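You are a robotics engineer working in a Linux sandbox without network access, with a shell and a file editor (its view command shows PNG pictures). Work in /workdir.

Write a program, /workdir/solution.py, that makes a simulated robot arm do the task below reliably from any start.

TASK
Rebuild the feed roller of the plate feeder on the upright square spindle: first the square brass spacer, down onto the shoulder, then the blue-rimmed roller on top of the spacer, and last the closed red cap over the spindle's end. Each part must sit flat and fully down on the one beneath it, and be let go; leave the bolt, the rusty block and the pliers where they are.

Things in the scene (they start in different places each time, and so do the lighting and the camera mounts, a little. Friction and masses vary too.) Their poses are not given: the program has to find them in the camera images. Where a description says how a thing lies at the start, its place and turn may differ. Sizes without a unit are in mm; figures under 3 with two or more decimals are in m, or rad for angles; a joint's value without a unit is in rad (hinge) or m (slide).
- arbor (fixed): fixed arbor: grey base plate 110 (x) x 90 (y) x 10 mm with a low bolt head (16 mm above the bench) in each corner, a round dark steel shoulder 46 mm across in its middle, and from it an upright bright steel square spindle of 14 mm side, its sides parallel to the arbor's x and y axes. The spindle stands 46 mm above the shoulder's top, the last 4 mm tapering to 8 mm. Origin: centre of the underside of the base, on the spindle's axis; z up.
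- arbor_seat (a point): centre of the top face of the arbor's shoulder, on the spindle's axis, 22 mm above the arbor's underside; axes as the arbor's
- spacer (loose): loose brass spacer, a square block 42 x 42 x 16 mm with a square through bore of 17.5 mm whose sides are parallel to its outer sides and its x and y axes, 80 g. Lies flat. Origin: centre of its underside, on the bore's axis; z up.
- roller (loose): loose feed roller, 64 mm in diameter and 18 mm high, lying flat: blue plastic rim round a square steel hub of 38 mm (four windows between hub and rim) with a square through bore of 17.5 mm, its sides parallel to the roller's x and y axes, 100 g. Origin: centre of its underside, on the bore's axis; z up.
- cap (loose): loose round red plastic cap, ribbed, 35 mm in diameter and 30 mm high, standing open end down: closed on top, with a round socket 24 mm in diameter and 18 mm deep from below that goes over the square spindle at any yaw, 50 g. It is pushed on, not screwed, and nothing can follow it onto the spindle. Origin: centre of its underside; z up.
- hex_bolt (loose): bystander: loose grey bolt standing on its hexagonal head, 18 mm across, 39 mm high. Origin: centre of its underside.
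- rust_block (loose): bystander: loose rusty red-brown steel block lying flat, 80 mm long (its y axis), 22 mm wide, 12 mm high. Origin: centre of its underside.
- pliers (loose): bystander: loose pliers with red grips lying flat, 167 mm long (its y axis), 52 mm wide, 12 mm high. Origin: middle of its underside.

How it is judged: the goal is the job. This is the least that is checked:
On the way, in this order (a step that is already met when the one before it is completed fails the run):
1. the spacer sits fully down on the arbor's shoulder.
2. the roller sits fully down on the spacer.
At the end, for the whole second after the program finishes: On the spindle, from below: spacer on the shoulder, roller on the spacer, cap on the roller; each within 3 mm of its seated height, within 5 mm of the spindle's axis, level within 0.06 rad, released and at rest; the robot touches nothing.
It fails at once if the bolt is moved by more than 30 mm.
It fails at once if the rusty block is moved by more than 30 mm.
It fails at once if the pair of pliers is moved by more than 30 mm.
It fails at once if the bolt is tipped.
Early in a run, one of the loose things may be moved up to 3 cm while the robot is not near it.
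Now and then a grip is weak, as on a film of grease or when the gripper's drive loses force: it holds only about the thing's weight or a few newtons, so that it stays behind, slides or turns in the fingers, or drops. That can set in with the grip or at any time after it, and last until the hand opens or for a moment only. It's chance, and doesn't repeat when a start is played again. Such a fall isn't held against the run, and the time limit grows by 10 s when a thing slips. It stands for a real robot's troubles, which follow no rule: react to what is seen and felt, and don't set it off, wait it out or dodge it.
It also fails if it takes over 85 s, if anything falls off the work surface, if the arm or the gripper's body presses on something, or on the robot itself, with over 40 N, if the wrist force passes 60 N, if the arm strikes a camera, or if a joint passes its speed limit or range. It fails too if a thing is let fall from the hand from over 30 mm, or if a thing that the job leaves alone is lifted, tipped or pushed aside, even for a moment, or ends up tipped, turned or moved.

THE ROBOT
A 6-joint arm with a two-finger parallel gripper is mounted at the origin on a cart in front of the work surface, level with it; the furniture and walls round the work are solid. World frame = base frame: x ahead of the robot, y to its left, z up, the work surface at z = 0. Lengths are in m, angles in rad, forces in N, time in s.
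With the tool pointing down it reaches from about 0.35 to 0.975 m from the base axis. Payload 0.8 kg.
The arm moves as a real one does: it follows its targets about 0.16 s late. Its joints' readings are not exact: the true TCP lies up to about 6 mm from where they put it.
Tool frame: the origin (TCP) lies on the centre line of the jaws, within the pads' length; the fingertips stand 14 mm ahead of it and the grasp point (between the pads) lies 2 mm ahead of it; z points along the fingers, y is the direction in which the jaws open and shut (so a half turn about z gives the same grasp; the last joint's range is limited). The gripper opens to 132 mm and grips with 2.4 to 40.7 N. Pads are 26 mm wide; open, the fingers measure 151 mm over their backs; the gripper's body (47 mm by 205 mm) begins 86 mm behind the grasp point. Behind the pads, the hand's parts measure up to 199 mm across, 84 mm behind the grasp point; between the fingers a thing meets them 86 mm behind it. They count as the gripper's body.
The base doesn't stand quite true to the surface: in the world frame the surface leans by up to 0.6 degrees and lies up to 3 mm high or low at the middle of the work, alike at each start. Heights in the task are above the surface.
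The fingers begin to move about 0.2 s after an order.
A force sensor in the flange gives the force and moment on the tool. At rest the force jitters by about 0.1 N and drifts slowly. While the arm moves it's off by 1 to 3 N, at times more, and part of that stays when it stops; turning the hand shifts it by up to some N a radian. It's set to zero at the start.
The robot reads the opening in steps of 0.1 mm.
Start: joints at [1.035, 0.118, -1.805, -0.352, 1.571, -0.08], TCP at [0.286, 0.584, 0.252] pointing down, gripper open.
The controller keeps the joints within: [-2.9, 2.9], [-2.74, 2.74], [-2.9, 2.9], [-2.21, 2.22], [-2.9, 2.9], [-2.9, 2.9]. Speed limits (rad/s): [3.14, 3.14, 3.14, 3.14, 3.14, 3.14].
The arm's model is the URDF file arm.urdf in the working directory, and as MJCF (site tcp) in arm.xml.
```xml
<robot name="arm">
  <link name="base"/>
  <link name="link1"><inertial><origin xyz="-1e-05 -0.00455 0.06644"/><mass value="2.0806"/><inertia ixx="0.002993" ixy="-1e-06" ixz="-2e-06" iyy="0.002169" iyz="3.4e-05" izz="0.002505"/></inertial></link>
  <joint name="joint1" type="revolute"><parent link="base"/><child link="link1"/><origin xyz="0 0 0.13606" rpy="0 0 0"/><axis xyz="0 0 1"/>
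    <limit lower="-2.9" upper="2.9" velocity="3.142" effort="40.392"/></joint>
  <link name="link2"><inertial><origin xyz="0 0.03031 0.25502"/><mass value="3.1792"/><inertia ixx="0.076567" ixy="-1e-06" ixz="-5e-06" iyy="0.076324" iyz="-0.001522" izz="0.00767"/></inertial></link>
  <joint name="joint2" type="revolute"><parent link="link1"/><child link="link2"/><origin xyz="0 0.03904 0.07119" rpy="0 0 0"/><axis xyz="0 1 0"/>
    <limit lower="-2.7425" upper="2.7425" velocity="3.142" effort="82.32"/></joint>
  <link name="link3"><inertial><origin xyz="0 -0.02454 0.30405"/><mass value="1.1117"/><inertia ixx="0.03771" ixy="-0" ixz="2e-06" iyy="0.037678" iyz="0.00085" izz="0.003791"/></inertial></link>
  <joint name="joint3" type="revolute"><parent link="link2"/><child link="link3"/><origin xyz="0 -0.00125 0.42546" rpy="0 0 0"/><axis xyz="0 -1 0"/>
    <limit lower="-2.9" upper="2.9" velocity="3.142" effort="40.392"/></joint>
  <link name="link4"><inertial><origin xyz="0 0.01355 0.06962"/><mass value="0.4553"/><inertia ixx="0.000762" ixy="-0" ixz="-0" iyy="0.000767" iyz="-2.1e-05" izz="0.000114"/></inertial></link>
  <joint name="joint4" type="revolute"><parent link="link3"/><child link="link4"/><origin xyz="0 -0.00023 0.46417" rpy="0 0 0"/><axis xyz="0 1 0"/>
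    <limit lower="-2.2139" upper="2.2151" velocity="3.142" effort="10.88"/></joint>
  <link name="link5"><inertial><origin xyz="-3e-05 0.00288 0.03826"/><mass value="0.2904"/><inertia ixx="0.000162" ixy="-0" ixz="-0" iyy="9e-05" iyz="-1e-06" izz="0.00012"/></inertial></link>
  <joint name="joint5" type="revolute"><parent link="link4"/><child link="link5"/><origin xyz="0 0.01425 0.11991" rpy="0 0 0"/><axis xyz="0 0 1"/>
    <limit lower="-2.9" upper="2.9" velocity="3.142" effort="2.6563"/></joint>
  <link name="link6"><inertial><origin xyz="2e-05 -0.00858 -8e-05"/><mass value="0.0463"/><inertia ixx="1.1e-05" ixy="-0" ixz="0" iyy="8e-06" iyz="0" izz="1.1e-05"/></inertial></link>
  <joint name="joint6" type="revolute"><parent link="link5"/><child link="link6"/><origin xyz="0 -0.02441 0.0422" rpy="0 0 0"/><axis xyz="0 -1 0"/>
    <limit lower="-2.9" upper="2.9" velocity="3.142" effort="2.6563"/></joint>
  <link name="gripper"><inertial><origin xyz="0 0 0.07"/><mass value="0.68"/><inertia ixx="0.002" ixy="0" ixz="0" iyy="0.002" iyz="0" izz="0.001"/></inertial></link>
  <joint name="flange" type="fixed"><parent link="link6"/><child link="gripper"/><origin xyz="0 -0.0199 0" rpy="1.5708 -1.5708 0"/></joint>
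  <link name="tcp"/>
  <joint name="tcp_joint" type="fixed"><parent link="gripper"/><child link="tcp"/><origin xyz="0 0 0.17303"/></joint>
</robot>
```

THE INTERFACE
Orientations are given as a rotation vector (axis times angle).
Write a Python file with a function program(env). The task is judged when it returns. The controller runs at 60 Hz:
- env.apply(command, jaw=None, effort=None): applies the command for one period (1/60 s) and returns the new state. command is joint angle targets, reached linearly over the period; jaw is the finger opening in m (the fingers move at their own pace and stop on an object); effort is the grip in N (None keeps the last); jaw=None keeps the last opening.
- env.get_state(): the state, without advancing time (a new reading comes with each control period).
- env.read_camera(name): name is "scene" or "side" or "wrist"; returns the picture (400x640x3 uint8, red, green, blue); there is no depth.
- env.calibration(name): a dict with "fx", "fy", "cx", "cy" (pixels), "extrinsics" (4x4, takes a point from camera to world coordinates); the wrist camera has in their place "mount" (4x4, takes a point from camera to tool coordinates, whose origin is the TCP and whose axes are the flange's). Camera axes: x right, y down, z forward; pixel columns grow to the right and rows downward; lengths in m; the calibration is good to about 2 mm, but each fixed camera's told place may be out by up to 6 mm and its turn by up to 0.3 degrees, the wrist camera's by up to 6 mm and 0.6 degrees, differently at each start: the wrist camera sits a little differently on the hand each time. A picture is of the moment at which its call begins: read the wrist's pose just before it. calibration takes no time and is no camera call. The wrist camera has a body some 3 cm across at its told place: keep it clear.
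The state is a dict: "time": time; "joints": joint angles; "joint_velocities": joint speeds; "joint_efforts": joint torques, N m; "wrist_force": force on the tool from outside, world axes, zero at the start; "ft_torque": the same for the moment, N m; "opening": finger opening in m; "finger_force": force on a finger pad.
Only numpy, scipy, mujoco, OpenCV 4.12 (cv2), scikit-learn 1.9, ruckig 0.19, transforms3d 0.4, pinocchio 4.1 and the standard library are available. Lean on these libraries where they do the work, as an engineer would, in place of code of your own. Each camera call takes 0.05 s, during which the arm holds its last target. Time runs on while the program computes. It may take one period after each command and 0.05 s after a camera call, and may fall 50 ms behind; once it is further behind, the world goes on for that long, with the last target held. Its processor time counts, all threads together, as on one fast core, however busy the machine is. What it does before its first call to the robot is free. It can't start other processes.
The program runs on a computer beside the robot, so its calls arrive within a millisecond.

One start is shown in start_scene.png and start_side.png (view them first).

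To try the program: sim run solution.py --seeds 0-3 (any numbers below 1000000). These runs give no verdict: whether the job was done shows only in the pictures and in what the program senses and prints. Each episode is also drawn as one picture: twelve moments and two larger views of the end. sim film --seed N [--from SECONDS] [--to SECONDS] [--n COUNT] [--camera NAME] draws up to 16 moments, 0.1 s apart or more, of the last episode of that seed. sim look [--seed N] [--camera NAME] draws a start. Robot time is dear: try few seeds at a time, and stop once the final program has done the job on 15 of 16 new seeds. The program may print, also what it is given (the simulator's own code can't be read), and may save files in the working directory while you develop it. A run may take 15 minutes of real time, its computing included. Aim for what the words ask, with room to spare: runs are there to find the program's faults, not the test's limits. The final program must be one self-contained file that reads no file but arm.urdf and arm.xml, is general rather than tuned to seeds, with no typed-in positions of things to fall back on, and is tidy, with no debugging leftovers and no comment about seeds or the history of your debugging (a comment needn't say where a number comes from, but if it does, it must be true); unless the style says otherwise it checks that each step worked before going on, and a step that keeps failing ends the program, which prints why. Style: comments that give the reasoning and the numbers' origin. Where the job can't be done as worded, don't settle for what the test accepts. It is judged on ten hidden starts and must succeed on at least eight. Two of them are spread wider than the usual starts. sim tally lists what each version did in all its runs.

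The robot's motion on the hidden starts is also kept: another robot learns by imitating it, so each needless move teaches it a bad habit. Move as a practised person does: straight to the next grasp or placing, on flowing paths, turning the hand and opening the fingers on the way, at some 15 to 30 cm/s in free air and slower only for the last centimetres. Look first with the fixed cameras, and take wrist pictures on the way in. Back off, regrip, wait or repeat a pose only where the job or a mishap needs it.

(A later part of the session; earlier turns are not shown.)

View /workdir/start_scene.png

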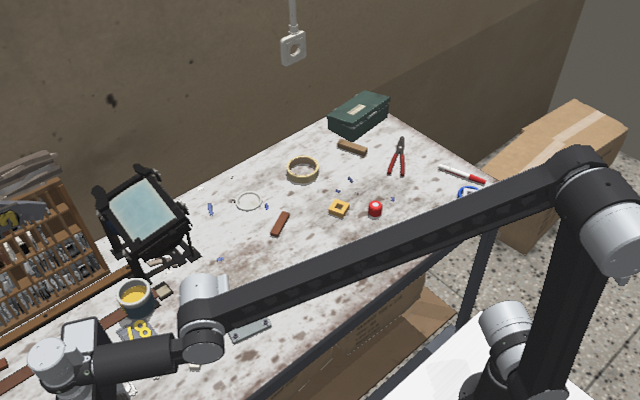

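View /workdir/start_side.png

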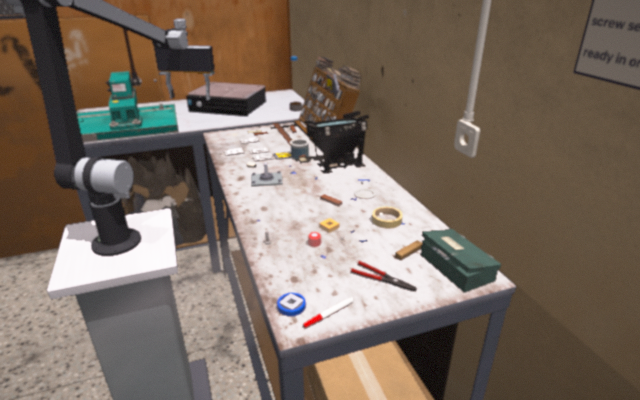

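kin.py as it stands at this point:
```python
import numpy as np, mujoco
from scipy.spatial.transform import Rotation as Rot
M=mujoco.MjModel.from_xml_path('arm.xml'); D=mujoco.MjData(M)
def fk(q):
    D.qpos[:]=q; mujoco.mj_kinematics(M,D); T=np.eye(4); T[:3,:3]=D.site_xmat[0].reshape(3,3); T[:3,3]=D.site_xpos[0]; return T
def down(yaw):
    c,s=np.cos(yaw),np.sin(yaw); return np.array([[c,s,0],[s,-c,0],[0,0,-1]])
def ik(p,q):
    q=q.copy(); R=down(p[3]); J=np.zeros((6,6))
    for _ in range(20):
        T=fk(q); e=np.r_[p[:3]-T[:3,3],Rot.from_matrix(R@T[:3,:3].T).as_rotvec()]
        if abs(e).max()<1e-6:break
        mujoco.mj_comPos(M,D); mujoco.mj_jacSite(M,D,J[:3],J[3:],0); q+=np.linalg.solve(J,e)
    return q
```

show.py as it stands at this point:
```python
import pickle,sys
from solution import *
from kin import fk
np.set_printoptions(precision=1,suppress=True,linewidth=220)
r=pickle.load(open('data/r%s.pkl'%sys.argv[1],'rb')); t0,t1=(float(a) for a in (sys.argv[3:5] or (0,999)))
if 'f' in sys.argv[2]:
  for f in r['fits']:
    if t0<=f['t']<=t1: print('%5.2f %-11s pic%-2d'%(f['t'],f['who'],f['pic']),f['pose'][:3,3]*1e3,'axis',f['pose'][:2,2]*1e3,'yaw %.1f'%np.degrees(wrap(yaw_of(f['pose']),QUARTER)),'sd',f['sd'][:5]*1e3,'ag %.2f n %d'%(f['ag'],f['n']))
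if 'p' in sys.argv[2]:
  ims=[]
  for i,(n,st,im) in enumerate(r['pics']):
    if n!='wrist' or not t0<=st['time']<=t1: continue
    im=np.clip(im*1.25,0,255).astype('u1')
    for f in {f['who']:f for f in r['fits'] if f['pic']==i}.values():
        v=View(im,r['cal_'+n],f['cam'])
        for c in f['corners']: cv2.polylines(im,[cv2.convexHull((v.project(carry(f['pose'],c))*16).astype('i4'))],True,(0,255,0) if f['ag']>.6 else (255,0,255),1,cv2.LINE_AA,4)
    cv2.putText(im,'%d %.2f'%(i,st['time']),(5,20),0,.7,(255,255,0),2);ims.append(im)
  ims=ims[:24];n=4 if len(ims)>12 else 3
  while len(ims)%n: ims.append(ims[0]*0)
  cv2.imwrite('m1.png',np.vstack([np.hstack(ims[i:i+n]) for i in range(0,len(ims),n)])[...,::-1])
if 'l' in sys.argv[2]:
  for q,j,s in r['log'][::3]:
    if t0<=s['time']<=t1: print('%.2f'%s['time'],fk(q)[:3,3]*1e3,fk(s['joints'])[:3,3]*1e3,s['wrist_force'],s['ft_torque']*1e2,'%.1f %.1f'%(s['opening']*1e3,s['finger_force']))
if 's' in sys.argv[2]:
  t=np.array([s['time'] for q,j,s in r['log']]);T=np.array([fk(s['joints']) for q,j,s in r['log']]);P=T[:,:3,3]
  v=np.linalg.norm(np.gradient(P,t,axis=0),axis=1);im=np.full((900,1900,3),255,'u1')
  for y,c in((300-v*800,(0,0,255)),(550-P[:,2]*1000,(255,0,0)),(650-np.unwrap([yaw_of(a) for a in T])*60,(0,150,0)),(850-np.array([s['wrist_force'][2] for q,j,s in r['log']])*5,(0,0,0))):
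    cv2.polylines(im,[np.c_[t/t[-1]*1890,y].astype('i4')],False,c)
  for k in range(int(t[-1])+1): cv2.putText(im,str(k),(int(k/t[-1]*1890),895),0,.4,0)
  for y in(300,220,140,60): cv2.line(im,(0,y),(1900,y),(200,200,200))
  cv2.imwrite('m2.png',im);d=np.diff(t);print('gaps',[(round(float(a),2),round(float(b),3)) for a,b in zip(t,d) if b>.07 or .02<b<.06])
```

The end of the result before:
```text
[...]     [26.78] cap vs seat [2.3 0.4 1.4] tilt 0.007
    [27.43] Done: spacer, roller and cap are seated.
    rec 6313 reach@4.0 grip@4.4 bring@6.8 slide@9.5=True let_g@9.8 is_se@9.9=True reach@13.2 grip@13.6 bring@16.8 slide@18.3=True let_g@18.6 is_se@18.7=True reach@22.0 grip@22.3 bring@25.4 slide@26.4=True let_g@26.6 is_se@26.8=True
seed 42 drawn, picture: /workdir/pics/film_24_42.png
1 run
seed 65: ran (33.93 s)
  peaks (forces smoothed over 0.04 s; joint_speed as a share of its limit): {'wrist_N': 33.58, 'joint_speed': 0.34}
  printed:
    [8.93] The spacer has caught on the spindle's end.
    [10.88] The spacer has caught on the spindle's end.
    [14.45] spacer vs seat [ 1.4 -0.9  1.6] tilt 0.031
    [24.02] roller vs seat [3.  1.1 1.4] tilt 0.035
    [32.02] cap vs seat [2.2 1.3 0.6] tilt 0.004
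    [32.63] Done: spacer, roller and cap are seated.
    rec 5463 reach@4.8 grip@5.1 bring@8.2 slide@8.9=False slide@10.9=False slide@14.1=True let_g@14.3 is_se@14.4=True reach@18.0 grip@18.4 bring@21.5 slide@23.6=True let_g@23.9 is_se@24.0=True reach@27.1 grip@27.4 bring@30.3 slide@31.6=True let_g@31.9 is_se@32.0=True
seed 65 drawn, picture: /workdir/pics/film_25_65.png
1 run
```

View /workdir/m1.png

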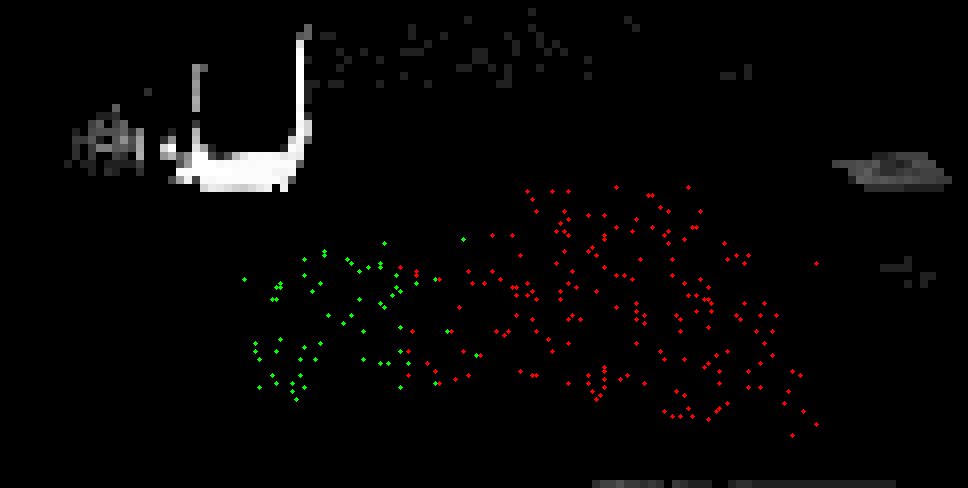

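```bash
cd /workdir; cat > jl.py <<'E'
import pickle,sys,numpy as np
from kin import fk
np.set_printoptions(precision=1,suppress=True,linewidth=220)
r=pickle.load(open('data/r%s.pkl'%sys.argv[1],'rb'));t0,t1=map(float,sys.argv[2:4])
for q,j,s in r['log'][::int(sys.argv[4])]:
    if t0<=s['time']<=t1: print('%.2f'%s['time'],fk(q)[:3,3]*1e3,(fk(s['joints'])-fk(q))[:3,3]*1e3,(s['joints']-q)*1e3,s['joint_efforts'][:5],s['wrist_force'],'%.0f'%s['finger_force'])
E
python jl.py 5463 7.4 11.3 5; python show.py 5463 f 7 12.5 | sed 's/sd \[.*\] ag/ag/'; python jl.py 1315 13.7 17.2 6;  python show.py 1315 f 13.7 17 | sed 's/sd \[.*\] ag/ag/'; python jl.py 2998 6.4 8.8 6
```

```text
7.42 [433.8 183.7 104.7] [-12.  -40.9  -6.4] [-80.8 -50.9 -55.2  10.3   0.7 -69. ] [ 1.5 -2.6 13.5 -2.8  0.1] [-0.9 -0.2 -1.7] 30
7.55 [437.5 216.1 104.7] [-11.4 -38.4  -6.4] [-70.2 -49.7 -56.6   8.1   0.8 -58.8] [ 1.4 -4.6 12.9 -2.8  0.1] [ 0.2 -0.3 -2.2] 30
7.63 [439.9 239.6 104.7] [-12.7 -39.   -6.1] [-71.5 -56.3 -64.1   6.5  11.4 -58.7] [ 1.5 -3.7 13.3 -2.8  0. ] [-0.1  0.3 -1.1] 30
7.72 [441.8 257.7 104.7] [-12.3 -37.2  -6.5] [-61.8 -52.6 -62.8   5.2   4.4 -49.1] [ 1.4 -4.4 13.5 -2.8  0.1] [ 0.7 -0.3 -1.2] 30
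7.80 [443.1 271.1 104.7] [-11.5 -30.   -6.1] [-47.3 -44.1 -55.2   3.1   5.8 -36.1] [ 1.4 -4.8 13.  -2.8  0.1] [-0.6  0.1 -2.1] 30
7.88 [444.  280.3 104.7] [-12.2 -19.7  -5.9] [-29.4 -34.  -45.6   2.2  11.7 -29.2] [ 1.4 -5.3 12.9 -2.8  0. ] [-1.  -0.6 -1. ] 30
8.02 [444.1 284.6 104.3] [-8.9 -6.8 -4.4] [ -5.4 -14.8 -23.1   2.9   3.4 -14.1] [ 1.  -5.8 13.3 -2.8 -0.1] [ 0.4 -0.3 -1.7] 30
8.10 [443.8 284.3 101.8] [-4.  -3.4  0.2] [  0.5 -11.1  -8.7   7.5  -6.6  -6.2] [ 1.3 -5.4 12.7 -2.7 -0. ] [ 0.5 -1.2 -1.1] 30
8.18 [443.7 284.1  98.6] [-3.2  1.3  3.4] [  2.1 -11.4  -1.1  12.8   7.   -2.2] [ 1.4 -5.4 12.8 -2.7  0. ] [ 0.1 -0.7 -0.8] 30
8.32 [443.7 283.9  94.2] [-1.4 -0.   4. ] [  1.2 -10.7   1.9  15.5  -0.1  -0.3] [-0.3 -6.1 12.3 -2.9 -0.1] [-0.1 -0.8 -1.7] 30
8.40 [443.8 283.4  91.5] [0.6 0.  5.6] [  1.9 -10.6   4.9  14.7  -5.8   0.4] [-1.1 -5.7 11.  -2.8  0. ] [-0.4 -1.1 -1.4] 30
8.48 [443.8 283.1  89.2] [1.3 0.8 5.9] [ 2.5 -9.3  6.4 13.4 -5.4  0.7] [-1.9 -5.9  9.3 -2.8  0.1] [-0.4 -0.3 -1. ] 30
8.57 [443.8 283.1  86.7] [1.6 2.1 6.7] [ 2.1 -9.4  8.  13.4 -0.   0.7] [-1.5 -6.   7.5 -2.9  0.1] [ 0.  -0.7 -2.1] 30
8.65 [443.8 283.1  84.2] [2.5 3.5 8. ] [ 1.6 -9.8 10.  12.5  5.3  0.7] [-1.6 -5.8  5.4 -2.8  0. ] [ 0.2 -0.4 -1.1] 30
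8.73 [443.8 283.1  81.7] [2.5 3.1 7.9] [  1.1 -10.    9.5  12.5   4.9   0.7] [-1.5 -5.7  5.8 -2.7 -0.1] [ 0.2 -0.7 -1.3] 30
8.82 [443.8 283.1  79.2] [1.4 1.9 6.4] [ 0.6 -9.9  6.9 13.4  3.2  0.7] [-1.5 -6.1  6.2 -2.9 -0.1] [-0.7 -0.6 -1. ] 30
8.90 [443.8 283.1  76.7] [2.  1.7 7.1] [  0.6 -10.9   6.7  11.5   1.6   1.2] [-1.6 -4.4  5.2 -2.6 -0.1] [-1.9 -1.1  2.3] 30
8.98 [443.8 283.1  74.4] [3.4 1.5 9.4] [  1.8 -13.8   8.3  12.   -5.4  -0.7] [-1.7 -0.3  4.2 -2.7 -0.1] [-9.8 -6.2 16.2] 30
9.07 [443.8 283.1  74.1] [3.5 1.6 9.5] [  2.  -13.9   7.6   9.4  -5.6  -1.8] [-1.8  2.6  4.1 -3.2 -0.1] [-17.  -10.   25.4] 30
9.15 [443.8 283.1  78.1] [3.5 1.6 5.4] [ 2.2 -5.1  3.9 -5.2 -6.1 -2. ] [-1.7  1.9  4.4 -3.2 -0.1] [-17.2  -9.3  25.5] 30
9.23 [443.8 283.1  84.4] [ 3.5  1.6 -0.8] [  2.3   8.7   0.  -23.   -6.2  -2. ] [-1.8 -3.4  5.6 -1.5 -0. ] [-16.1  -9.   24.3] 30
9.32 [443.8 283.1  89.3] [ 3.2  1.4 -5.5] [  1.4  18.3  -2.8 -33.7  -4.4  -1.8] [ -1.8 -12.5   7.6  -0.7  -0.1] [-0.5 -1.4  4.3] 30
9.40 [443.8 283.1  90.8] [-0.7 -0.6 -8.3] [  0.3  16.4  -5.7 -19.4  -1.8  -1.9] [ -1.8 -15.1   9.1  -1.3  -0. ] [ 0.5 -0.9 -1.5] 30
9.48 [443.8 283.1  90.8] [-1.7 -1.1 -7.1] [-0.  12.  -4.8 -9.5 -0.9  1.8] [ -1.9 -15.5  10.5  -1.3   0. ] [ 0.4 -0.4 -1.6] 30
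9.57 [443.8 283.1  90.8] [-3.  -1.8 -6.3] [-0.   7.3 -6.1 -3.6 -1.   1.6] [ -1.8 -15.6  11.5  -1.3   0.1] [-1.  -0.9 -1.9] 30
9.70 [443.8 283.1  90.8] [-2.7 -1.7 -4.4] [-0.   3.6 -5.5 -1.3 -1.2  0.9] [ -1.8 -15.4  12.7  -1.3   0.1] [ 0.  -1.  -1.2] 30
9.78 [444.2 284.1  90.8] [-3.2 -2.4 -3.9] [-1.4  0.6 -7.2  0.   0.5 -0.6] [ -1.5 -15.9  13.4  -1.4   0.1] [-0.2 -1.3 -1.8] 30
9.87 [444.5 285.2  90.8] [-2.4 -2.7 -2.6] [-2.9 -1.5 -6.9 -0.2  1.  -2. ] [ -0.4 -15.1  13.2  -1.4   0.1] [-0.3 -1.4 -1.7] 30
9.95 [444.6 285.3  90.8] [-0.8 -1.9 -0.9] [-3.  -1.7 -3.7 -0.5  1.1 -2. ] [  0.4 -13.7  12.9  -1.3   0.1] [-0.  -0.7 -1.3] 30
10.03 [444.6 285.3  90.8] [ 0.3 -1.4  0.2] [-3.  -1.7 -1.5 -0.4  1.2 -1. ] [  0.8 -13.3  12.9  -1.3  -0. ] [ 0.4 -0.7 -1.3] 30
10.12 [444.6 285.3  90.8] [ 0.5 -1.3  0.4] [-3.  -1.7 -0.9  0.1  1.1 -0.6] [  1.3 -12.7  13.1  -1.4  -0. ] [-0.1 -0.6 -1.6] 30
10.20 [444.6 285.3  90.8] [ 0.6 -1.2  0.5] [-3.  -1.7 -0.7  0.2  1.2 -0.3] [  1.8 -12.2  13.2  -1.4  -0.1] [-0.1 -1.  -1.7] 30
10.28 [444.6 285.3  90.8] [ 0.7 -1.1  0.7] [-2.6 -1.7 -0.4  0.1  0.2 -0.2] [  1.5 -11.5  13.1  -1.4  -0.1] [-0.3 -0.8 -1.8] 30
10.37 [444.6 285.3  90.7] [ 0.5 -0.6  0.8] [-1.9 -1.8 -0.2  0.2  0.9 -0.1] [  1.4 -10.9  13.1  -1.4  -0.1] [ 0.2 -0.7 -1.7] 30
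10.45 [444.6 285.3  89.4] [ 0.3 -0.3  2.2] [-1.2 -4.7  0.7  4.   0.8 -0.1] [ 1.4 -9.5 13.1 -1.6 -0.1] [-0.4 -0.7 -1.6] 30
10.53 [444.6 285.3  86.9] [ 0.2 -0.2  4.6] [ -0.6 -10.    2.4  11.    0.5  -0.1] [ 1.4 -5.6 12.5 -2.7 -0.1] [-0.2 -0.9 -1.7] 30
10.62 [444.6 285.3  84.4] [0.7 0.5 6.4] [ -0.1 -12.5   4.2  13.5   0.8  -0.1] [ 1.4 -5.6 11.5 -2.8 -0.1] [-0.1 -0.8 -1.1] 30
10.70 [444.6 285.3  81.9] [1.1 1.1 7.1] [  0.1 -12.6   5.5  14.1   1.7  -0. ] [ 1.4 -5.9 10.1 -2.8 -0.1] [ 0.2 -0.3 -1.1] 30
10.78 [444.6 285.3  79.4] [2.  1.3 7.5] [  0.2 -12.    7.1  13.9   0.9  -0. ] [ 1.4 -6.   8.5 -2.8 -0.1] [-0.  -0.6 -1.1] 30
10.87 [444.6 285.3  76.9] [4.6 0.6 9.4] [  0.8 -12.3  10.   12.   -9.2   1.4] [ 1.4 -4.8  6.6 -2.6  0. ] [-2.  -1.5  4.6] 30
10.95 [444.6 285.3  74.7] [ 5.2  0.8 11.4] [  2.2 -15.6  11.7  15.5 -13.2  -5.4] [ 0.8  1.   5.1 -3.3  0.2] [-13.7  -8.1  20.4] 30
11.03 [444.6 285.3  75.2] [ 5.3  0.9 10.7] [  2.4 -13.8  10.8  11.4 -13.3  -9.8] [ 1.   2.7  4.6 -3.8  0.1] [-18.8 -10.8  26.5] 30
11.12 [444.6 285.3  79.9] [5.2 0.9 6. ] [  2.7  -3.5   7.2  -3.9 -13.9  -9.7] [ 0.9  0.3  5.3 -3.6  0.1] [-18.9 -10.5  25.9] 30
11.20 [444.6 285.3  86. ] [ 5.2  0.9 -0.1] [  2.8   9.8   3.5 -20.7 -14.2  -9.7] [ 0.9 -3.6  6.8 -1.9  0.2] [-17.3 -10.3  24.5] 30
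11.28 [444.6 285.3  90. ] [ 4.9  0.6 -3.7] [  1.8  17.    1.4 -28.  -12.   -9.7] [  0.9 -13.6   8.6  -1.    0.1] [-0.9 -1.6  3. ] 30
 7.47 fit_grasp   pic8  [ 0.1 -0.4 19.1] axis [-1.6 -0.5] yaw -0.0 ag 0.97 n 94
 7.47 fit_grasp   pic8  [ 0.2 -0.4 18.9] axis [-11.   -0.9] yaw 0.0 ag 0.98 n 95
 7.47 fit_arbor   pic8  [444.3 285.4   2.3] axis [-6.1 -5.3] yaw -18.6 ag 0.78 n 114
 7.92 fit_grasp   pic9  [ 0.3 -0.4 18.8] axis [-1.3 -0.4] yaw 0.1 ag 1.00 n 97
 7.92 fit_grasp   pic9  [ 0.3 -0.4 18.8] axis [-0.5 -0.6] yaw 0.1 ag 1.00 n 97
 7.92 fit_arbor   pic9  [443.7 284.9   1.2] axis [-5.1 -6.4] yaw -18.6 ag 0.83 n 161
 8.22 fit_grasp   pic10 [ 0.4 -0.4 18.7] axis [-0.9 -0.4] yaw 0.1 ag 1.00 n 97
 8.22 fit_grasp   pic10 [ 0.3 -0.4 18.8] axis [ 9.2 -0.5] yaw 0.1 ag 1.00 n 97
 8.22 fit_arbor   pic10 [443.9 284.    1.1] axis [-4.6 -6.4] yaw -18.7 ag 0.95 n 141
 9.60 fit_grasp   pic11 [ 0.4 -0.4 18.6] axis [-0.7 -0.3] yaw 0.1 ag 0.99 n 96
 9.60 fit_grasp   pic11 [ 0.3 -0.4 18.7] axis [16.  -0.4] yaw 0.2 ag 0.99 n 96
 9.60 fit_arbor   pic11 [443.8 284.    1.2] axis [-3.4 -8.5] yaw -18.7 ag 0.98 n 160
11.55 fit_grasp   pic12 [ 0.4 -0.4 18.6] axis [-0.8 -0.3] yaw 0.1 ag 1.00 n 97
11.55 fit_grasp   pic12 [ 0.4 -0.4 18.6] axis [ 9.4 -0.4] yaw 0.1 ag 1.00 n 97
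11.55 fit_arbor   pic12 [443.7 284.    1.2] axis [-3.4 -8.6] yaw -18.7 ag 0.95 n 142
13.77 [587.6 204.5 109.8] [ -8.8 -25.7  -3.7] [-38.9 -26.4 -40.8  -8.5   3.6 131.7] [ 1.4 -8.1 13.3 -1.3  0.1] [-0.3  3.6 -1.7] 30
13.87 [588.8 212.8 109.8] [-10.  -12.9  -3.9] [-17.3 -20.2 -33.4  -5.8   3.3 107.1] [ 1.4 -8.8 13.6 -1.3  0.1] [-0.3  2.6 -1.5] 30
14.02 [589.  213.5 108.1] [-8.6 -0.1 -2. ] [  4.8 -11.7 -17.5   1.   -3.6  31.1] [ 1.6 -8.7 13.5 -1.3 -0.1] [-0.5  1.  -1.3] 30
14.12 [589.1 212.9 104.6] [-8.1  3.8  0.5] [  8.4 -12.4 -11.    9.2   2.7   7.8] [ 1.4 -8.6 13.5 -2.3  0. ] [-0.2  1.5 -1.2] 30
14.22 [589.1 212.9 101.1] [-7.1  5.5  2. ] [  9.3 -11.8  -6.3  13.3   6.6  -0.3] [-1.4 -8.8 13.8 -2.8 -0.1] [-1.2  1.5 -1. ] 30
14.37 [589.1 212.9  96.4] [-2.7  1.7  3.5] [ 6.2 -9.2 -0.9 11.  -7.  -2.2] [-1.4 -9.  13.4 -2.7  0.1] [-0.6  1.  -1.8] 30
14.47 [589.  213.1  92.3] [-1.9  1.7  4.5] [ 3.8 -9.8  1.2 13.4 -1.  -1.9] [-1.6 -9.2 13.  -2.9  0.1] [-0.2  1.2 -1.5] 30
14.57 [589.  213.2  90.4] [-0.4  1.7  4.1] [ 1.9 -6.8  2.6  9.   2.6 -1.6] [-1.5 -9.2 12.1 -2.8  0.1] [-0.2  1.5 -1. ] 30
14.67 [589.  213.2  90.4] [0.2 1.1 1.8] [ 0.7 -2.2  2.2  4.1  2.4 -1.6] [-1.4 -9.6 11.4 -2.9 -0. ] [-0.6  1.3 -1.6] 30
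14.77 [589.  213.2  89.4] [1.1 0.9 2.5] [ 0.  -2.2  3.2  3.1  2.4 -1.1] [-1.5 -9.1 10.8 -2.8 -0.1] [-0.8  1.1 -1.2] 30
14.87 [589.  213.2  86.5] [1.5 0.5 4.9] [-0.3 -5.8  4.8  7.4  1.4 -0.7] [-1.5 -9.   9.7 -2.8 -0.1] [-0.8  0.9 -1. ] 30
14.97 [589.  213.2  83.5] [2.2 0.6 6.3] [-0.4 -7.4  6.4  9.5  1.  -0.5] [-1.5 -9.2  8.  -2.8 -0.1] [-0.7  1.1 -0.9] 30
15.07 [589.  213.2  80.5] [2.9 0.7 7.3] [-0.4 -7.9  7.9 10.2  0.7 -0.3] [-1.5 -9.2  5.9 -2.8 -0.1] [-0.5  1.5 -1.2] 30
15.17 [589.  213.2  77.5] [3.1 0.7 7.6] [-0.4 -8.3  7.7  9.   0.3 -0.2] [-1.3 -9.   6.1 -2.6 -0.1] [-0.2  1.3  0.7] 30
15.27 [589.  213.2  74.6] [3.6 0.8 9. ] [ -0.1 -10.3   8.    8.9  -0.6  -0.2] [-1.3 -5.8  5.  -2.5 -0.1] [-4.7 -0.5  7.4] 30
15.37 [589.  213.2  74.9] [4.4 1.  7.8] [ 0.6 -7.   7.3  1.1 -2.7 -0.1] [-1.3 -4.5  4.4 -2.4 -0.1] [-6.1  0.1 10.2] 30
15.47 [589.  213.2  80.9] [4.8 1.1 1.5] [  0.7   5.    4.2 -15.2  -3.2   0.8] [-1.3 -8.   4.7 -1.9 -0.1] [-6.2 -0.3  9.8] 30
15.57 [589.  213.2  88.1] [ 4.5  1.  -5.5] [  0.2  17.    0.9 -28.9  -1.7   0.9] [ -1.3 -16.2   6.4  -0.8  -0.1] [-3.   0.6  6.7] 30
15.67 [589.  213.2  91.1] [ 0.5 -0.1 -9.1] [ -0.   17.1  -2.8 -18.7  -0.8   0.9] [ -1.3 -19.7   7.9  -1.2  -0.1] [ 0.1  1.1 -0.7] 30
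15.77 [589.  213.2  91.2] [-0.4 -0.8 -6.9] [ -0.8  11.4  -2.8 -10.3  -0.9   4.3] [ -1.2 -18.3   8.9  -0.9  -0.1] [ 1.4  1.7 -0.8] 30
15.87 [589.  213.2  91.2] [-1.3 -1.6 -5.7] [-1.3  7.5 -3.  -3.3 -1.7  3. ] [ -1.  -22.4   9.6  -1.1   0. ] [ 1.5  2.4 -2.2] 30
16.02 [589.4 213.2  91.2] [-2.4 -2.  -3.9] [-1.4  2.3 -4.9  0.1 -1.9 -0.5] [ -0.5 -20.5  10.9  -1.3   0.1] [ 0.2  1.4 -1.4] 30
16.12 [591.1 213.2  91.2] [-4.2 -1.6 -3.4] [-0.6 -2.  -9.2 -0.5 -0.5 -7.3] [ -0.5 -20.3  13.1  -1.3   0.1] [-0.2  1.1 -1.7] 30
16.22 [591.6 213.2  91.2] [-4.6 -1.2 -3.3] [-0.3 -2.6 -9.4  0.7  1.  -4.2] [ -0.5 -17.6  14.1  -1.4   0.1] [-0.4  0.9 -2.2] 30
16.32 [591.6 213.2  91.2] [-1.8 -0.5 -0.4] [-0.4 -2.8 -4.5 -0.4  1.  -1.5] [ -0.4 -16.5  13.1  -1.4   0. ] [-0.   0.8 -1.4] 30
16.42 [591.6 213.2  91.1] [-0.7 -0.2  0.9] [-0.4 -3.  -1.9  0.2  1.2 -0.5] [ -0.3 -15.4  13.3  -1.3  -0. ] [-0.2  1.7 -1.8] 30
16.52 [591.6 213.2  88.8] [-0.5 -0.1  3.3] [-0.4 -6.9 -0.3  5.6  1.1 -0.2] [ -0.1 -12.5  13.5  -1.7  -0.1] [-0.6  1.8 -1.5] 30
16.62 [591.6 213.2  85.8] [-0.2 -0.   6.4] [ -0.3 -11.7   1.7  11.4   1.   -0.1] [-0.  -8.5 13.  -2.8 -0.1] [-0.9  1.6 -1.4] 30
16.72 [591.6 213.2  82.8] [0.5 0.3 7.3] [ -0.3 -12.2   3.2  12.    1.7  -0. ] [ 0.  -9.1 12.  -2.8 -0.1] [-0.7  1.2 -0.7] 30
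16.82 [591.6 213.2  79.8] [1.2 0.3 7.3] [ -0.3 -11.    4.7  11.9   0.9  -0. ] [ 0.1 -9.4 10.7 -2.8 -0.1] [-0.7  1.7 -1.2] 30
16.92 [591.6 213.2  76.8] [2.1 0.6 7.6] [-0.3 -9.9  6.3 11.1  0.7 -0. ] [ 0.1 -9.4  9.1 -2.8 -0.1] [-1.5  1.2  1. ] 30
17.02 [591.6 213.2  74. ] [3.2 0.8 9.5] [  0.5 -11.6   8.5  12.5  -1.6  -1.9] [ 0.2 -5.6  7.1 -3.1 -0.1] [-8.  -1.1  8.5] 30
17.12 [591.6 213.2  74.2] [4.2 1.1 8. ] [ 1.7 -7.2  8.7  5.1 -5.  -4.5] [ 0.2 -5.3  6.5 -3.  -0.1] [-7.8 -0.8  9.5] 30
13.87 fit_grasp   pic17 [-0.3 -0.4 19.1] axis [10.   0.8] yaw -9.1 ag 0.86 n 166
13.87 fit_grasp   pic17 [-0.3 -0.4 19.1] axis [10.1  0.8] yaw -9.1 ag 0.87 n 167
13.87 fit_grasp   pic17 [-0.3 -0.4 19.1] axis [9.7 1.6] yaw -9.0 ag 0.86 n 166
13.87 fit_arbor   pic17 [589.3 213.4   1.3] axis [-8.5 -1.8] yaw 10.6 ag 1.00 n 130
14.30 fit_grasp   pic18 [-0.3 -0.4 19. ] axis [10.2  0.6] yaw -9.0 ag 0.85 n 165
14.30 fit_grasp   pic18 [-0.3 -0.3 19.1] axis [10.1  0.7] yaw -9.0 ag 0.85 n 165
14.30 fit_grasp   pic18 [-0.3 -0.4 19. ] axis [10.4  1.3] yaw -9.0 ag 0.87 n 168
14.30 fit_arbor   pic18 [589.2 213.7   1.2] axis [-7.4 -1.6] yaw 10.6 ag 1.00 n 130
15.88 fit_grasp   pic19 [-0.5 -0.3 17.6] axis [15.3  0.4] yaw -9.6 ag 0.72 n 140
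15.88 fit_grasp   pic19 [-0.6 -0.2 17.7] axis [10.6  0.8] yaw -9.5 ag 0.71 n 137
15.88 fit_grasp   pic19 [-1.2 -0.3 18.7] axis [85.9  1.2] yaw -9.2 ag 0.82 n 159
15.88 fit_arbor   pic19 [589.1 213.6   0.9] axis [-6.6 -2.2] yaw 10.6 ag 1.00 n 127
6.47 [551.1  76.8 108.5] [  0.  -25.6  -2.2] [ -48.4   -1.5   -5.6    1.3    5.1 -112.6] [  0.7 -13.9   7.4  -2.5   0.1] [ 4.4 -2.4 -0.9] 30
6.57 [550.7  89.2 108.5] [ -2.  -16.3  -2.3] [-32.1  -4.5  -9.2   1.    7.2 -67.3] [  1.1 -10.    9.5  -2.4  -0. ] [ 4.4 -2.7 -2.1] 30
6.72 [550.5  95.5 108.3] [-5.1 -1.  -2.2] [ -5.   -6.7 -11.2   1.1   9.9 -18.6] [ 0.7 -5.5 12.4 -2.3 -0.2] [ 3.9 -0.9 -0.9] 30
6.82 [550.6  96.  105.6] [-5.7  2.2 -0.1] [  2.8 -10.4  -8.8   8.3   5.   -4.7] [ 1.1 -6.1 13.5 -2.8 -0.1] [ 4.3 -1.4 -1. ] 30
6.92 [550.6  96.1 102.1] [-3.9  2.4  2.7] [  3.6 -12.   -3.9  12.3   3.3   0. ] [ 0.9 -6.3 13.1 -2.7 -0.1] [ 4.6 -1.8 -1.1] 30
7.02 [550.6  96.1  97.7] [-2.1  1.6  5.1] [  3.4 -13.5   0.4  15.9  -0.5   0.7] [-0.6 -6.4 13.  -2.7 -0.1] [ 4.4 -1.5 -0.3] 30
7.17 [550.6  96.2  93.3] [-0.7  1.7  5.2] [  3.3 -10.9   3.   14.7  -0.7   1.2] [-1.7 -6.6 11.7 -2.8 -0.1] [ 4.6 -1.7 -0.6] 30
7.27 [550.6  96.3  91.3] [0.9 1.7 5.1] [ 2.3 -8.   4.7 10.4  1.6  1.7] [-1.6 -6.7 10.2 -2.7 -0.1] [ 4.5 -1.5 -0.9] 30
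7.37 [550.6  96.3  91.2] [1.5 1.  2.9] [ 1.3 -2.6  4.4  4.7  0.9  1.5] [-1.5 -7.2  9.  -2.8 -0.1] [ 4.6 -1.7 -1. ] 30
7.47 [550.6  96.3  91.2] [2.4 0.6 2.7] [ 0.6 -0.8  4.8  1.   0.6  0.9] [-1.4 -6.7  7.9 -2.7 -0.1] [ 4.9 -1.4 -0.5] 30
7.57 [550.6  96.3  91.2] [2.3 0.3 2.2] [ 0.1 -0.2  4.5  0.6  0.5  0.5] [-1.5 -6.9  6.8 -2.8 -0.1] [ 4.3 -1.5 -0.9] 30
7.67 [550.6  96.3  91.2] [2.6 0.2 2.5] [-0.1 -0.1  4.8 -0.1  0.3  0.3] [-1.5 -6.8  5.8 -2.7 -0.1] [ 4.6 -1.7 -0.7] 30
7.77 [550.6  96.3  91.2] [2.2 0.1 2.1] [-0.2 -0.1  3.9 -0.2  0.2  0.2] [-1.5 -6.8  5.9 -2.7 -0.1] [ 4.3 -1.3 -0.6] 30
7.87 [550.6  96.3  91.2] [ 1.  -0.   0.9] [-0.2 -0.1  1.8  0.2  0.1  0.1] [-1.5 -6.7  6.2 -2.7 -0.1] [ 4.8 -1.3 -1.1] 30
7.97 [550.6  96.3  90.3] [ 0.7 -0.   1.6] [-0.2 -2.   1.7  2.4  0.3  0.1] [-1.4 -6.4  6.  -2.8 -0.1] [ 4.5 -1.6 -0.7] 30
8.07 [550.6  96.3  87.3] [0.6 0.1 3.8] [-0.2 -6.6  2.9  7.9  0.6  0.1] [-1.4 -6.6  5.8 -2.7 -0.1] [ 4.7 -1.5 -0.3] 30
8.17 [550.6  96.3  84.3] [ 0.3 -0.1  4.4] [-0.3 -8.4  3.  10.8  0.   0. ] [-1.3 -6.7  6.  -2.7 -0.1] [ 5.1 -1.4 -0.5] 30
8.27 [550.6  96.3  81.3] [ 0.  -0.1  4.4] [-0.2 -8.9  2.7 11.8  0.   0. ] [-1.2 -6.9  6.  -2.8 -0.1] [ 4.6 -1.8 -0.9] 30
8.37 [550.6  96.3  78.3] [ 0.  -0.1  4.5] [-0.2 -9.1  2.7 11.9 -0.1  0. ] [-1.2 -6.9  5.9 -2.7 -0.1] [ 5.  -1.8 -0.6] 30
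8.47 [550.6  96.3  75.3] [ 0.  -0.1  4.5] [-0.2 -9.3  2.6 12.  -0.   0. ] [-1.2 -6.9  5.9 -2.7 -0.1] [ 4.6 -2.  -0.7] 30
8.57 [550.6  96.3  72.2] [ 0.  -0.1  4.6] [-0.2 -9.7  2.6 12.3  0.1  0. ] [-1.1 -7.   5.8 -2.7 -0.1] [ 4.3 -1.8 -1.2] 30
8.67 [550.6  96.3  66.6] [ 0.2 -0.1  7.2] [ -0.2 -15.    3.8  18.4  -0.    0. ] [-1.1 -6.8  5.7 -2.7 -0.1] [ 4.4 -1.8 -0.6] 30
8.77 [550.6  96.3  59.6] [ 0.5 -0.1  9.9] [ -0.2 -20.4   5.1  24.2  -0.    0. ] [-1.  -6.8  5.4 -2.7 -0.1] [ 4.5 -2.3 -0.9] 30
```

```bash
cd /workdir; export OMP_NUM_THREADS=1 OPENBLAS_NUM_THREADS=1; cat > t12.py <<'E'
import pickle,numpy as np,mujoco
from kin import *
from scipy.signal import lfilter
from scipy.optimize import least_squares
np.set_printoptions(precision=3,suppress=True,linewidth=220)
def lp(u,tau): a=np.exp(-1/60/max(tau,1e-3)); return lfilter([1-a],[1,-a],u-u[0])+u[0]
R=[]
for t in('2998','1342','7181','6313'):
    r=pickle.load(open('data/r%s.pkl'%t,'rb'));L=r['log'];k=np.round([s['time']*60 for q,j,s in L]).astype(int);K=np.arange(k[0],k[-1]+1)
    U=np.array([q for q,j,s in L])[np.searchsorted(k,K,'right')-1]
    f=lambda n:np.array([np.interp(K,k,[s[n][j] for _,_,s in L]) for j in range(6)]).T
    Y,V,E=f('joints'),f('joint_velocities'),f('joint_efforts');G=[]
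    for y in Y: D.qpos[:]=y;mujoco.mj_forward(M,D);G.append(D.qfrc_bias.copy())
    R.append((K,U,Y,V,E-np.array(G),np.array(G)))
hp=lambda x:(x-lp(x,.5))[60:]
for j in range(6):
    def f(p,pr=0):
        A=[];b=[]
        for K,U,Y,V,E,G in R:
            r=lp(lp(np.interp(K-p[0]*60,K,U[:,j]),p[1]),p[2]);e=r-Y[:,j]
            A.append(np.c_[hp(e),hp(np.cumsum(e)/60),hp(V[:,j]),hp(np.gradient(r)*60)]);b.append(hp(E[:,j]))
        A=np.vstack(A);b=np.concatenate(b);x=np.linalg.lstsq(A,b,rcond=None)[0]
        if pr:print(j+1,p,'Kp Ki Kd Kff',x,'res',np.std(A@x-b)/np.std(b))
        return A@x-b
    f(min((least_squares(f,p,x_scale=.01,bounds=(0.001,.2)) for p in([.07,.045,.045],[.03,.12,.005])),key=lambda r:r.cost).x,1)
    for K,U,Y,V,E,G in R: print('    fr',[np.percentile(E[:,j][(s*V[:,j]>.02)&(K>60)],[20,50,80]).round(2) if (s*V[:,j]>.02).sum()>9 else None for s in(1,-1)],'g',np.percentile(G[:,j],[5,95]).round(1))
E
python t12.py
```

```text
1 [0.001 0.001 0.16 ] Kp Ki Kd Kff [ 17.351 238.669  -7.414   7.004] res 0.7648099469660952
    fr [array([1.3 , 1.51, 1.83]), array([-1.64, -1.56, -1.42])] g [0. 0.]
    fr [array([1.24, 1.51, 1.91]), array([-1.65, -1.57, -1.43])] g [0. 0.]
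    fr [array([1.22, 1.5 , 1.78]), array([-1.66, -1.59, -1.43])] g [0. 0.]
    fr [array([1.43, 1.51, 1.66]), array([-1.64, -1.58, -1.44])] g [0. 0.]
2 [0.001 0.025 0.077] Kp Ki Kd Kff [787.336 255.605 -43.071   1.131] res 0.48496240854054357
    fr [array([4.72, 5.06, 5.52]), array([-6.37, -5.44, -4.22])] g [-17.7  -7.4]
    fr [array([4.72, 5.08, 5.6 ]), array([-6.42, -5.54, -4.36])] g [-16.8  -6.9]
    fr [array([4.52, 4.92, 5.43]), array([-6.29, -5.1 , -4.13])] g [-15.7  -3.7]
    fr [array([4.23, 4.64, 4.98]), array([-5.9 , -4.69, -4.05])] g [-13.3  -5.6]
3 [0.03  0.064 0.064] Kp Ki Kd Kff [440.773 230.872 -13.752  11.682] res 0.46977083999970365
    fr [array([3.03, 3.52, 3.76]), array([-3.68, -3.22, -3.07])] g [ 8.  10.8]
    fr [array([2.92, 3.51, 3.8 ]), array([-3.69, -3.19, -2.93])] g [ 8.2 10.9]
    fr [array([3.04, 3.59, 4.09]), array([-3.73, -3.19, -2.88])] g [ 7.8 11. ]
    fr [array([3.12, 3.68, 4.09]), array([-3.64, -3.21, -2.91])] g [ 7.6 10.7]
4 [0.024 0.068 0.068] Kp Ki Kd Kff [169.613 176.364   0.086   0.105] res 0.6213595449239955
    fr [array([0.58, 0.68, 0.75]), array([-0.85, -0.78, -0.69])] g [-1.9 -1.9]
    fr [array([0.55, 0.68, 0.75]), array([-0.87, -0.78, -0.69])] g [-1.9 -1.9]
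    fr [array([0.54, 0.65, 0.74]), array([-0.9 , -0.82, -0.68])] g [-1.9 -1.9]
    fr [array([0.53, 0.64, 0.74]), array([-0.9 , -0.8 , -0.69])] g [-1.9 -1.9]
5 [0.133 0.2   0.2  ] Kp Ki Kd Kff [    8.411    29.032     0.117 15233.088] res 0.7598866807962807
    fr [array([-0.05,  0.04,  0.11]), array([-0.11, -0.06,  0.07])] g [-0.  0.]
    fr [array([-0.05,  0.03,  0.11]), array([-0.11, -0.05,  0.05])] g [-0.  0.]
    fr [array([-0.06,  0.01,  0.1 ]), array([-0.11, -0.05,  0.03])] g [-0.  0.]
    fr [array([-0.04,  0.07,  0.11]), array([-0.11, -0.04,  0.08])] g [-0.  0.]
6 [0.049 0.059 0.059] Kp Ki Kd Kff [14.727 12.111  0.128 -0.058] res 0.876654214332563
    fr [array([0.06, 0.08, 0.09]), array([-0.09, -0.08, -0.06])] g [-0.  0.]
    fr [array([0.06, 0.08, 0.09]), array([-0.09, -0.08, -0.06])] g [-0.  0.]
    fr [array([0.06, 0.08, 0.09]), array([-0.09, -0.07, -0.06])] g [-0.  0.]
    fr [array([0.06, 0.08, 0.09]), array([-0.09, -0.08, -0.06])] g [-0.  0.]
```

```bash
cd /workdir; export OMP_NUM_THREADS=1 OPENBLAS_NUM_THREADS=1; cat > t13.py <<'E'
exec(open('t12.py').read().split('hp=')[0])
def sim(u,p):
    d,t1,T,w,tau,c=p;K=np.arange(len(u));r=lp(np.interp(K-d*60,K,u),t1);v=np.gradient(r)*60;ff=(c*np.tanh(v/.03)).tolist();r=r.tolist();y=r[0];i=0;out=[];a=1-np.exp(-1/60/T)
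    for x,f in zip(r,ff):
        n=x-y+i+f
        if n>w:y+=a*(n-w)
        elif n<-w:y+=a*(n+w)
        i+=(x-y-T*60*(y-out[-1] if out else 0))/60/tau;out.append(y)
    return np.array(out)
if __name__=='__main__':
 for j in range(5):
  for cmax in(1e-6,.02):
    def f(p): return np.concatenate([((sim(U[:,j],p)-Y[:,j])/(1+np.convolve(abs(V[:,j]),np.ones(15)/15,'same')/.15))[90:] for K,U,Y,V,E,G in R])*1e3
    r=min((least_squares(f,[.04,.08,.04,w,.2,0],x_scale=[.01,.01,.01,.001,.05,.001],bounds=([0,.002,.003,0,.02,-1e-6],[.2,.3,.3,.05,5,cmax]),diff_step=1e-3,loss='soft_l1') for w in(.002,.008)),key=lambda r:r.cost)
    print(j+1,r.x*1e3,np.std(r.fun),np.std(f(r.x*[1,1,1,0,1,0])))
E
time python t13.py
```

```text
1 [139.403  13.1     3.      4.621  20.     -0.001] 1.3904194496906175 1.4084335641987729
1 [139.403  13.1     3.      4.621  20.     -0.001] 1.3904194496906175 1.4084335641987729
2 [ 75.762  20.105  71.157   5.484 279.963   0.001] 1.1655114275385257 1.8493802710941756
2 [ 75.846  20.898  70.368   5.509 278.279   0.067] 1.165614047278087 1.8437567136193023
3 [ 52.641  70.7    54.479   6.435 369.738   0.001] 1.900343399401042 3.5045514866196736
3 [ 55.842  69.137  53.149   6.478 364.852   0.167] 1.9010534377821964 3.498146574246127
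4 [ 36.824  65.239  62.488   3.263 123.589  -0.001] 1.0594146492600085 1.1829466483518272
4 [ 36.824  65.254  62.474   3.262 123.603  -0.001] 1.0594146807912526 1.1829466574680119
5 [ 40.  80.  40.   2. 200.   0.] 2.3988024041184377 2.398895370941588
5 [ 40.  80.  40.   2. 200.   0.] 2.3988024041184377 2.398895370941588

real	0m14.827s
user	0m14.649s
sys	0m0.103s
```

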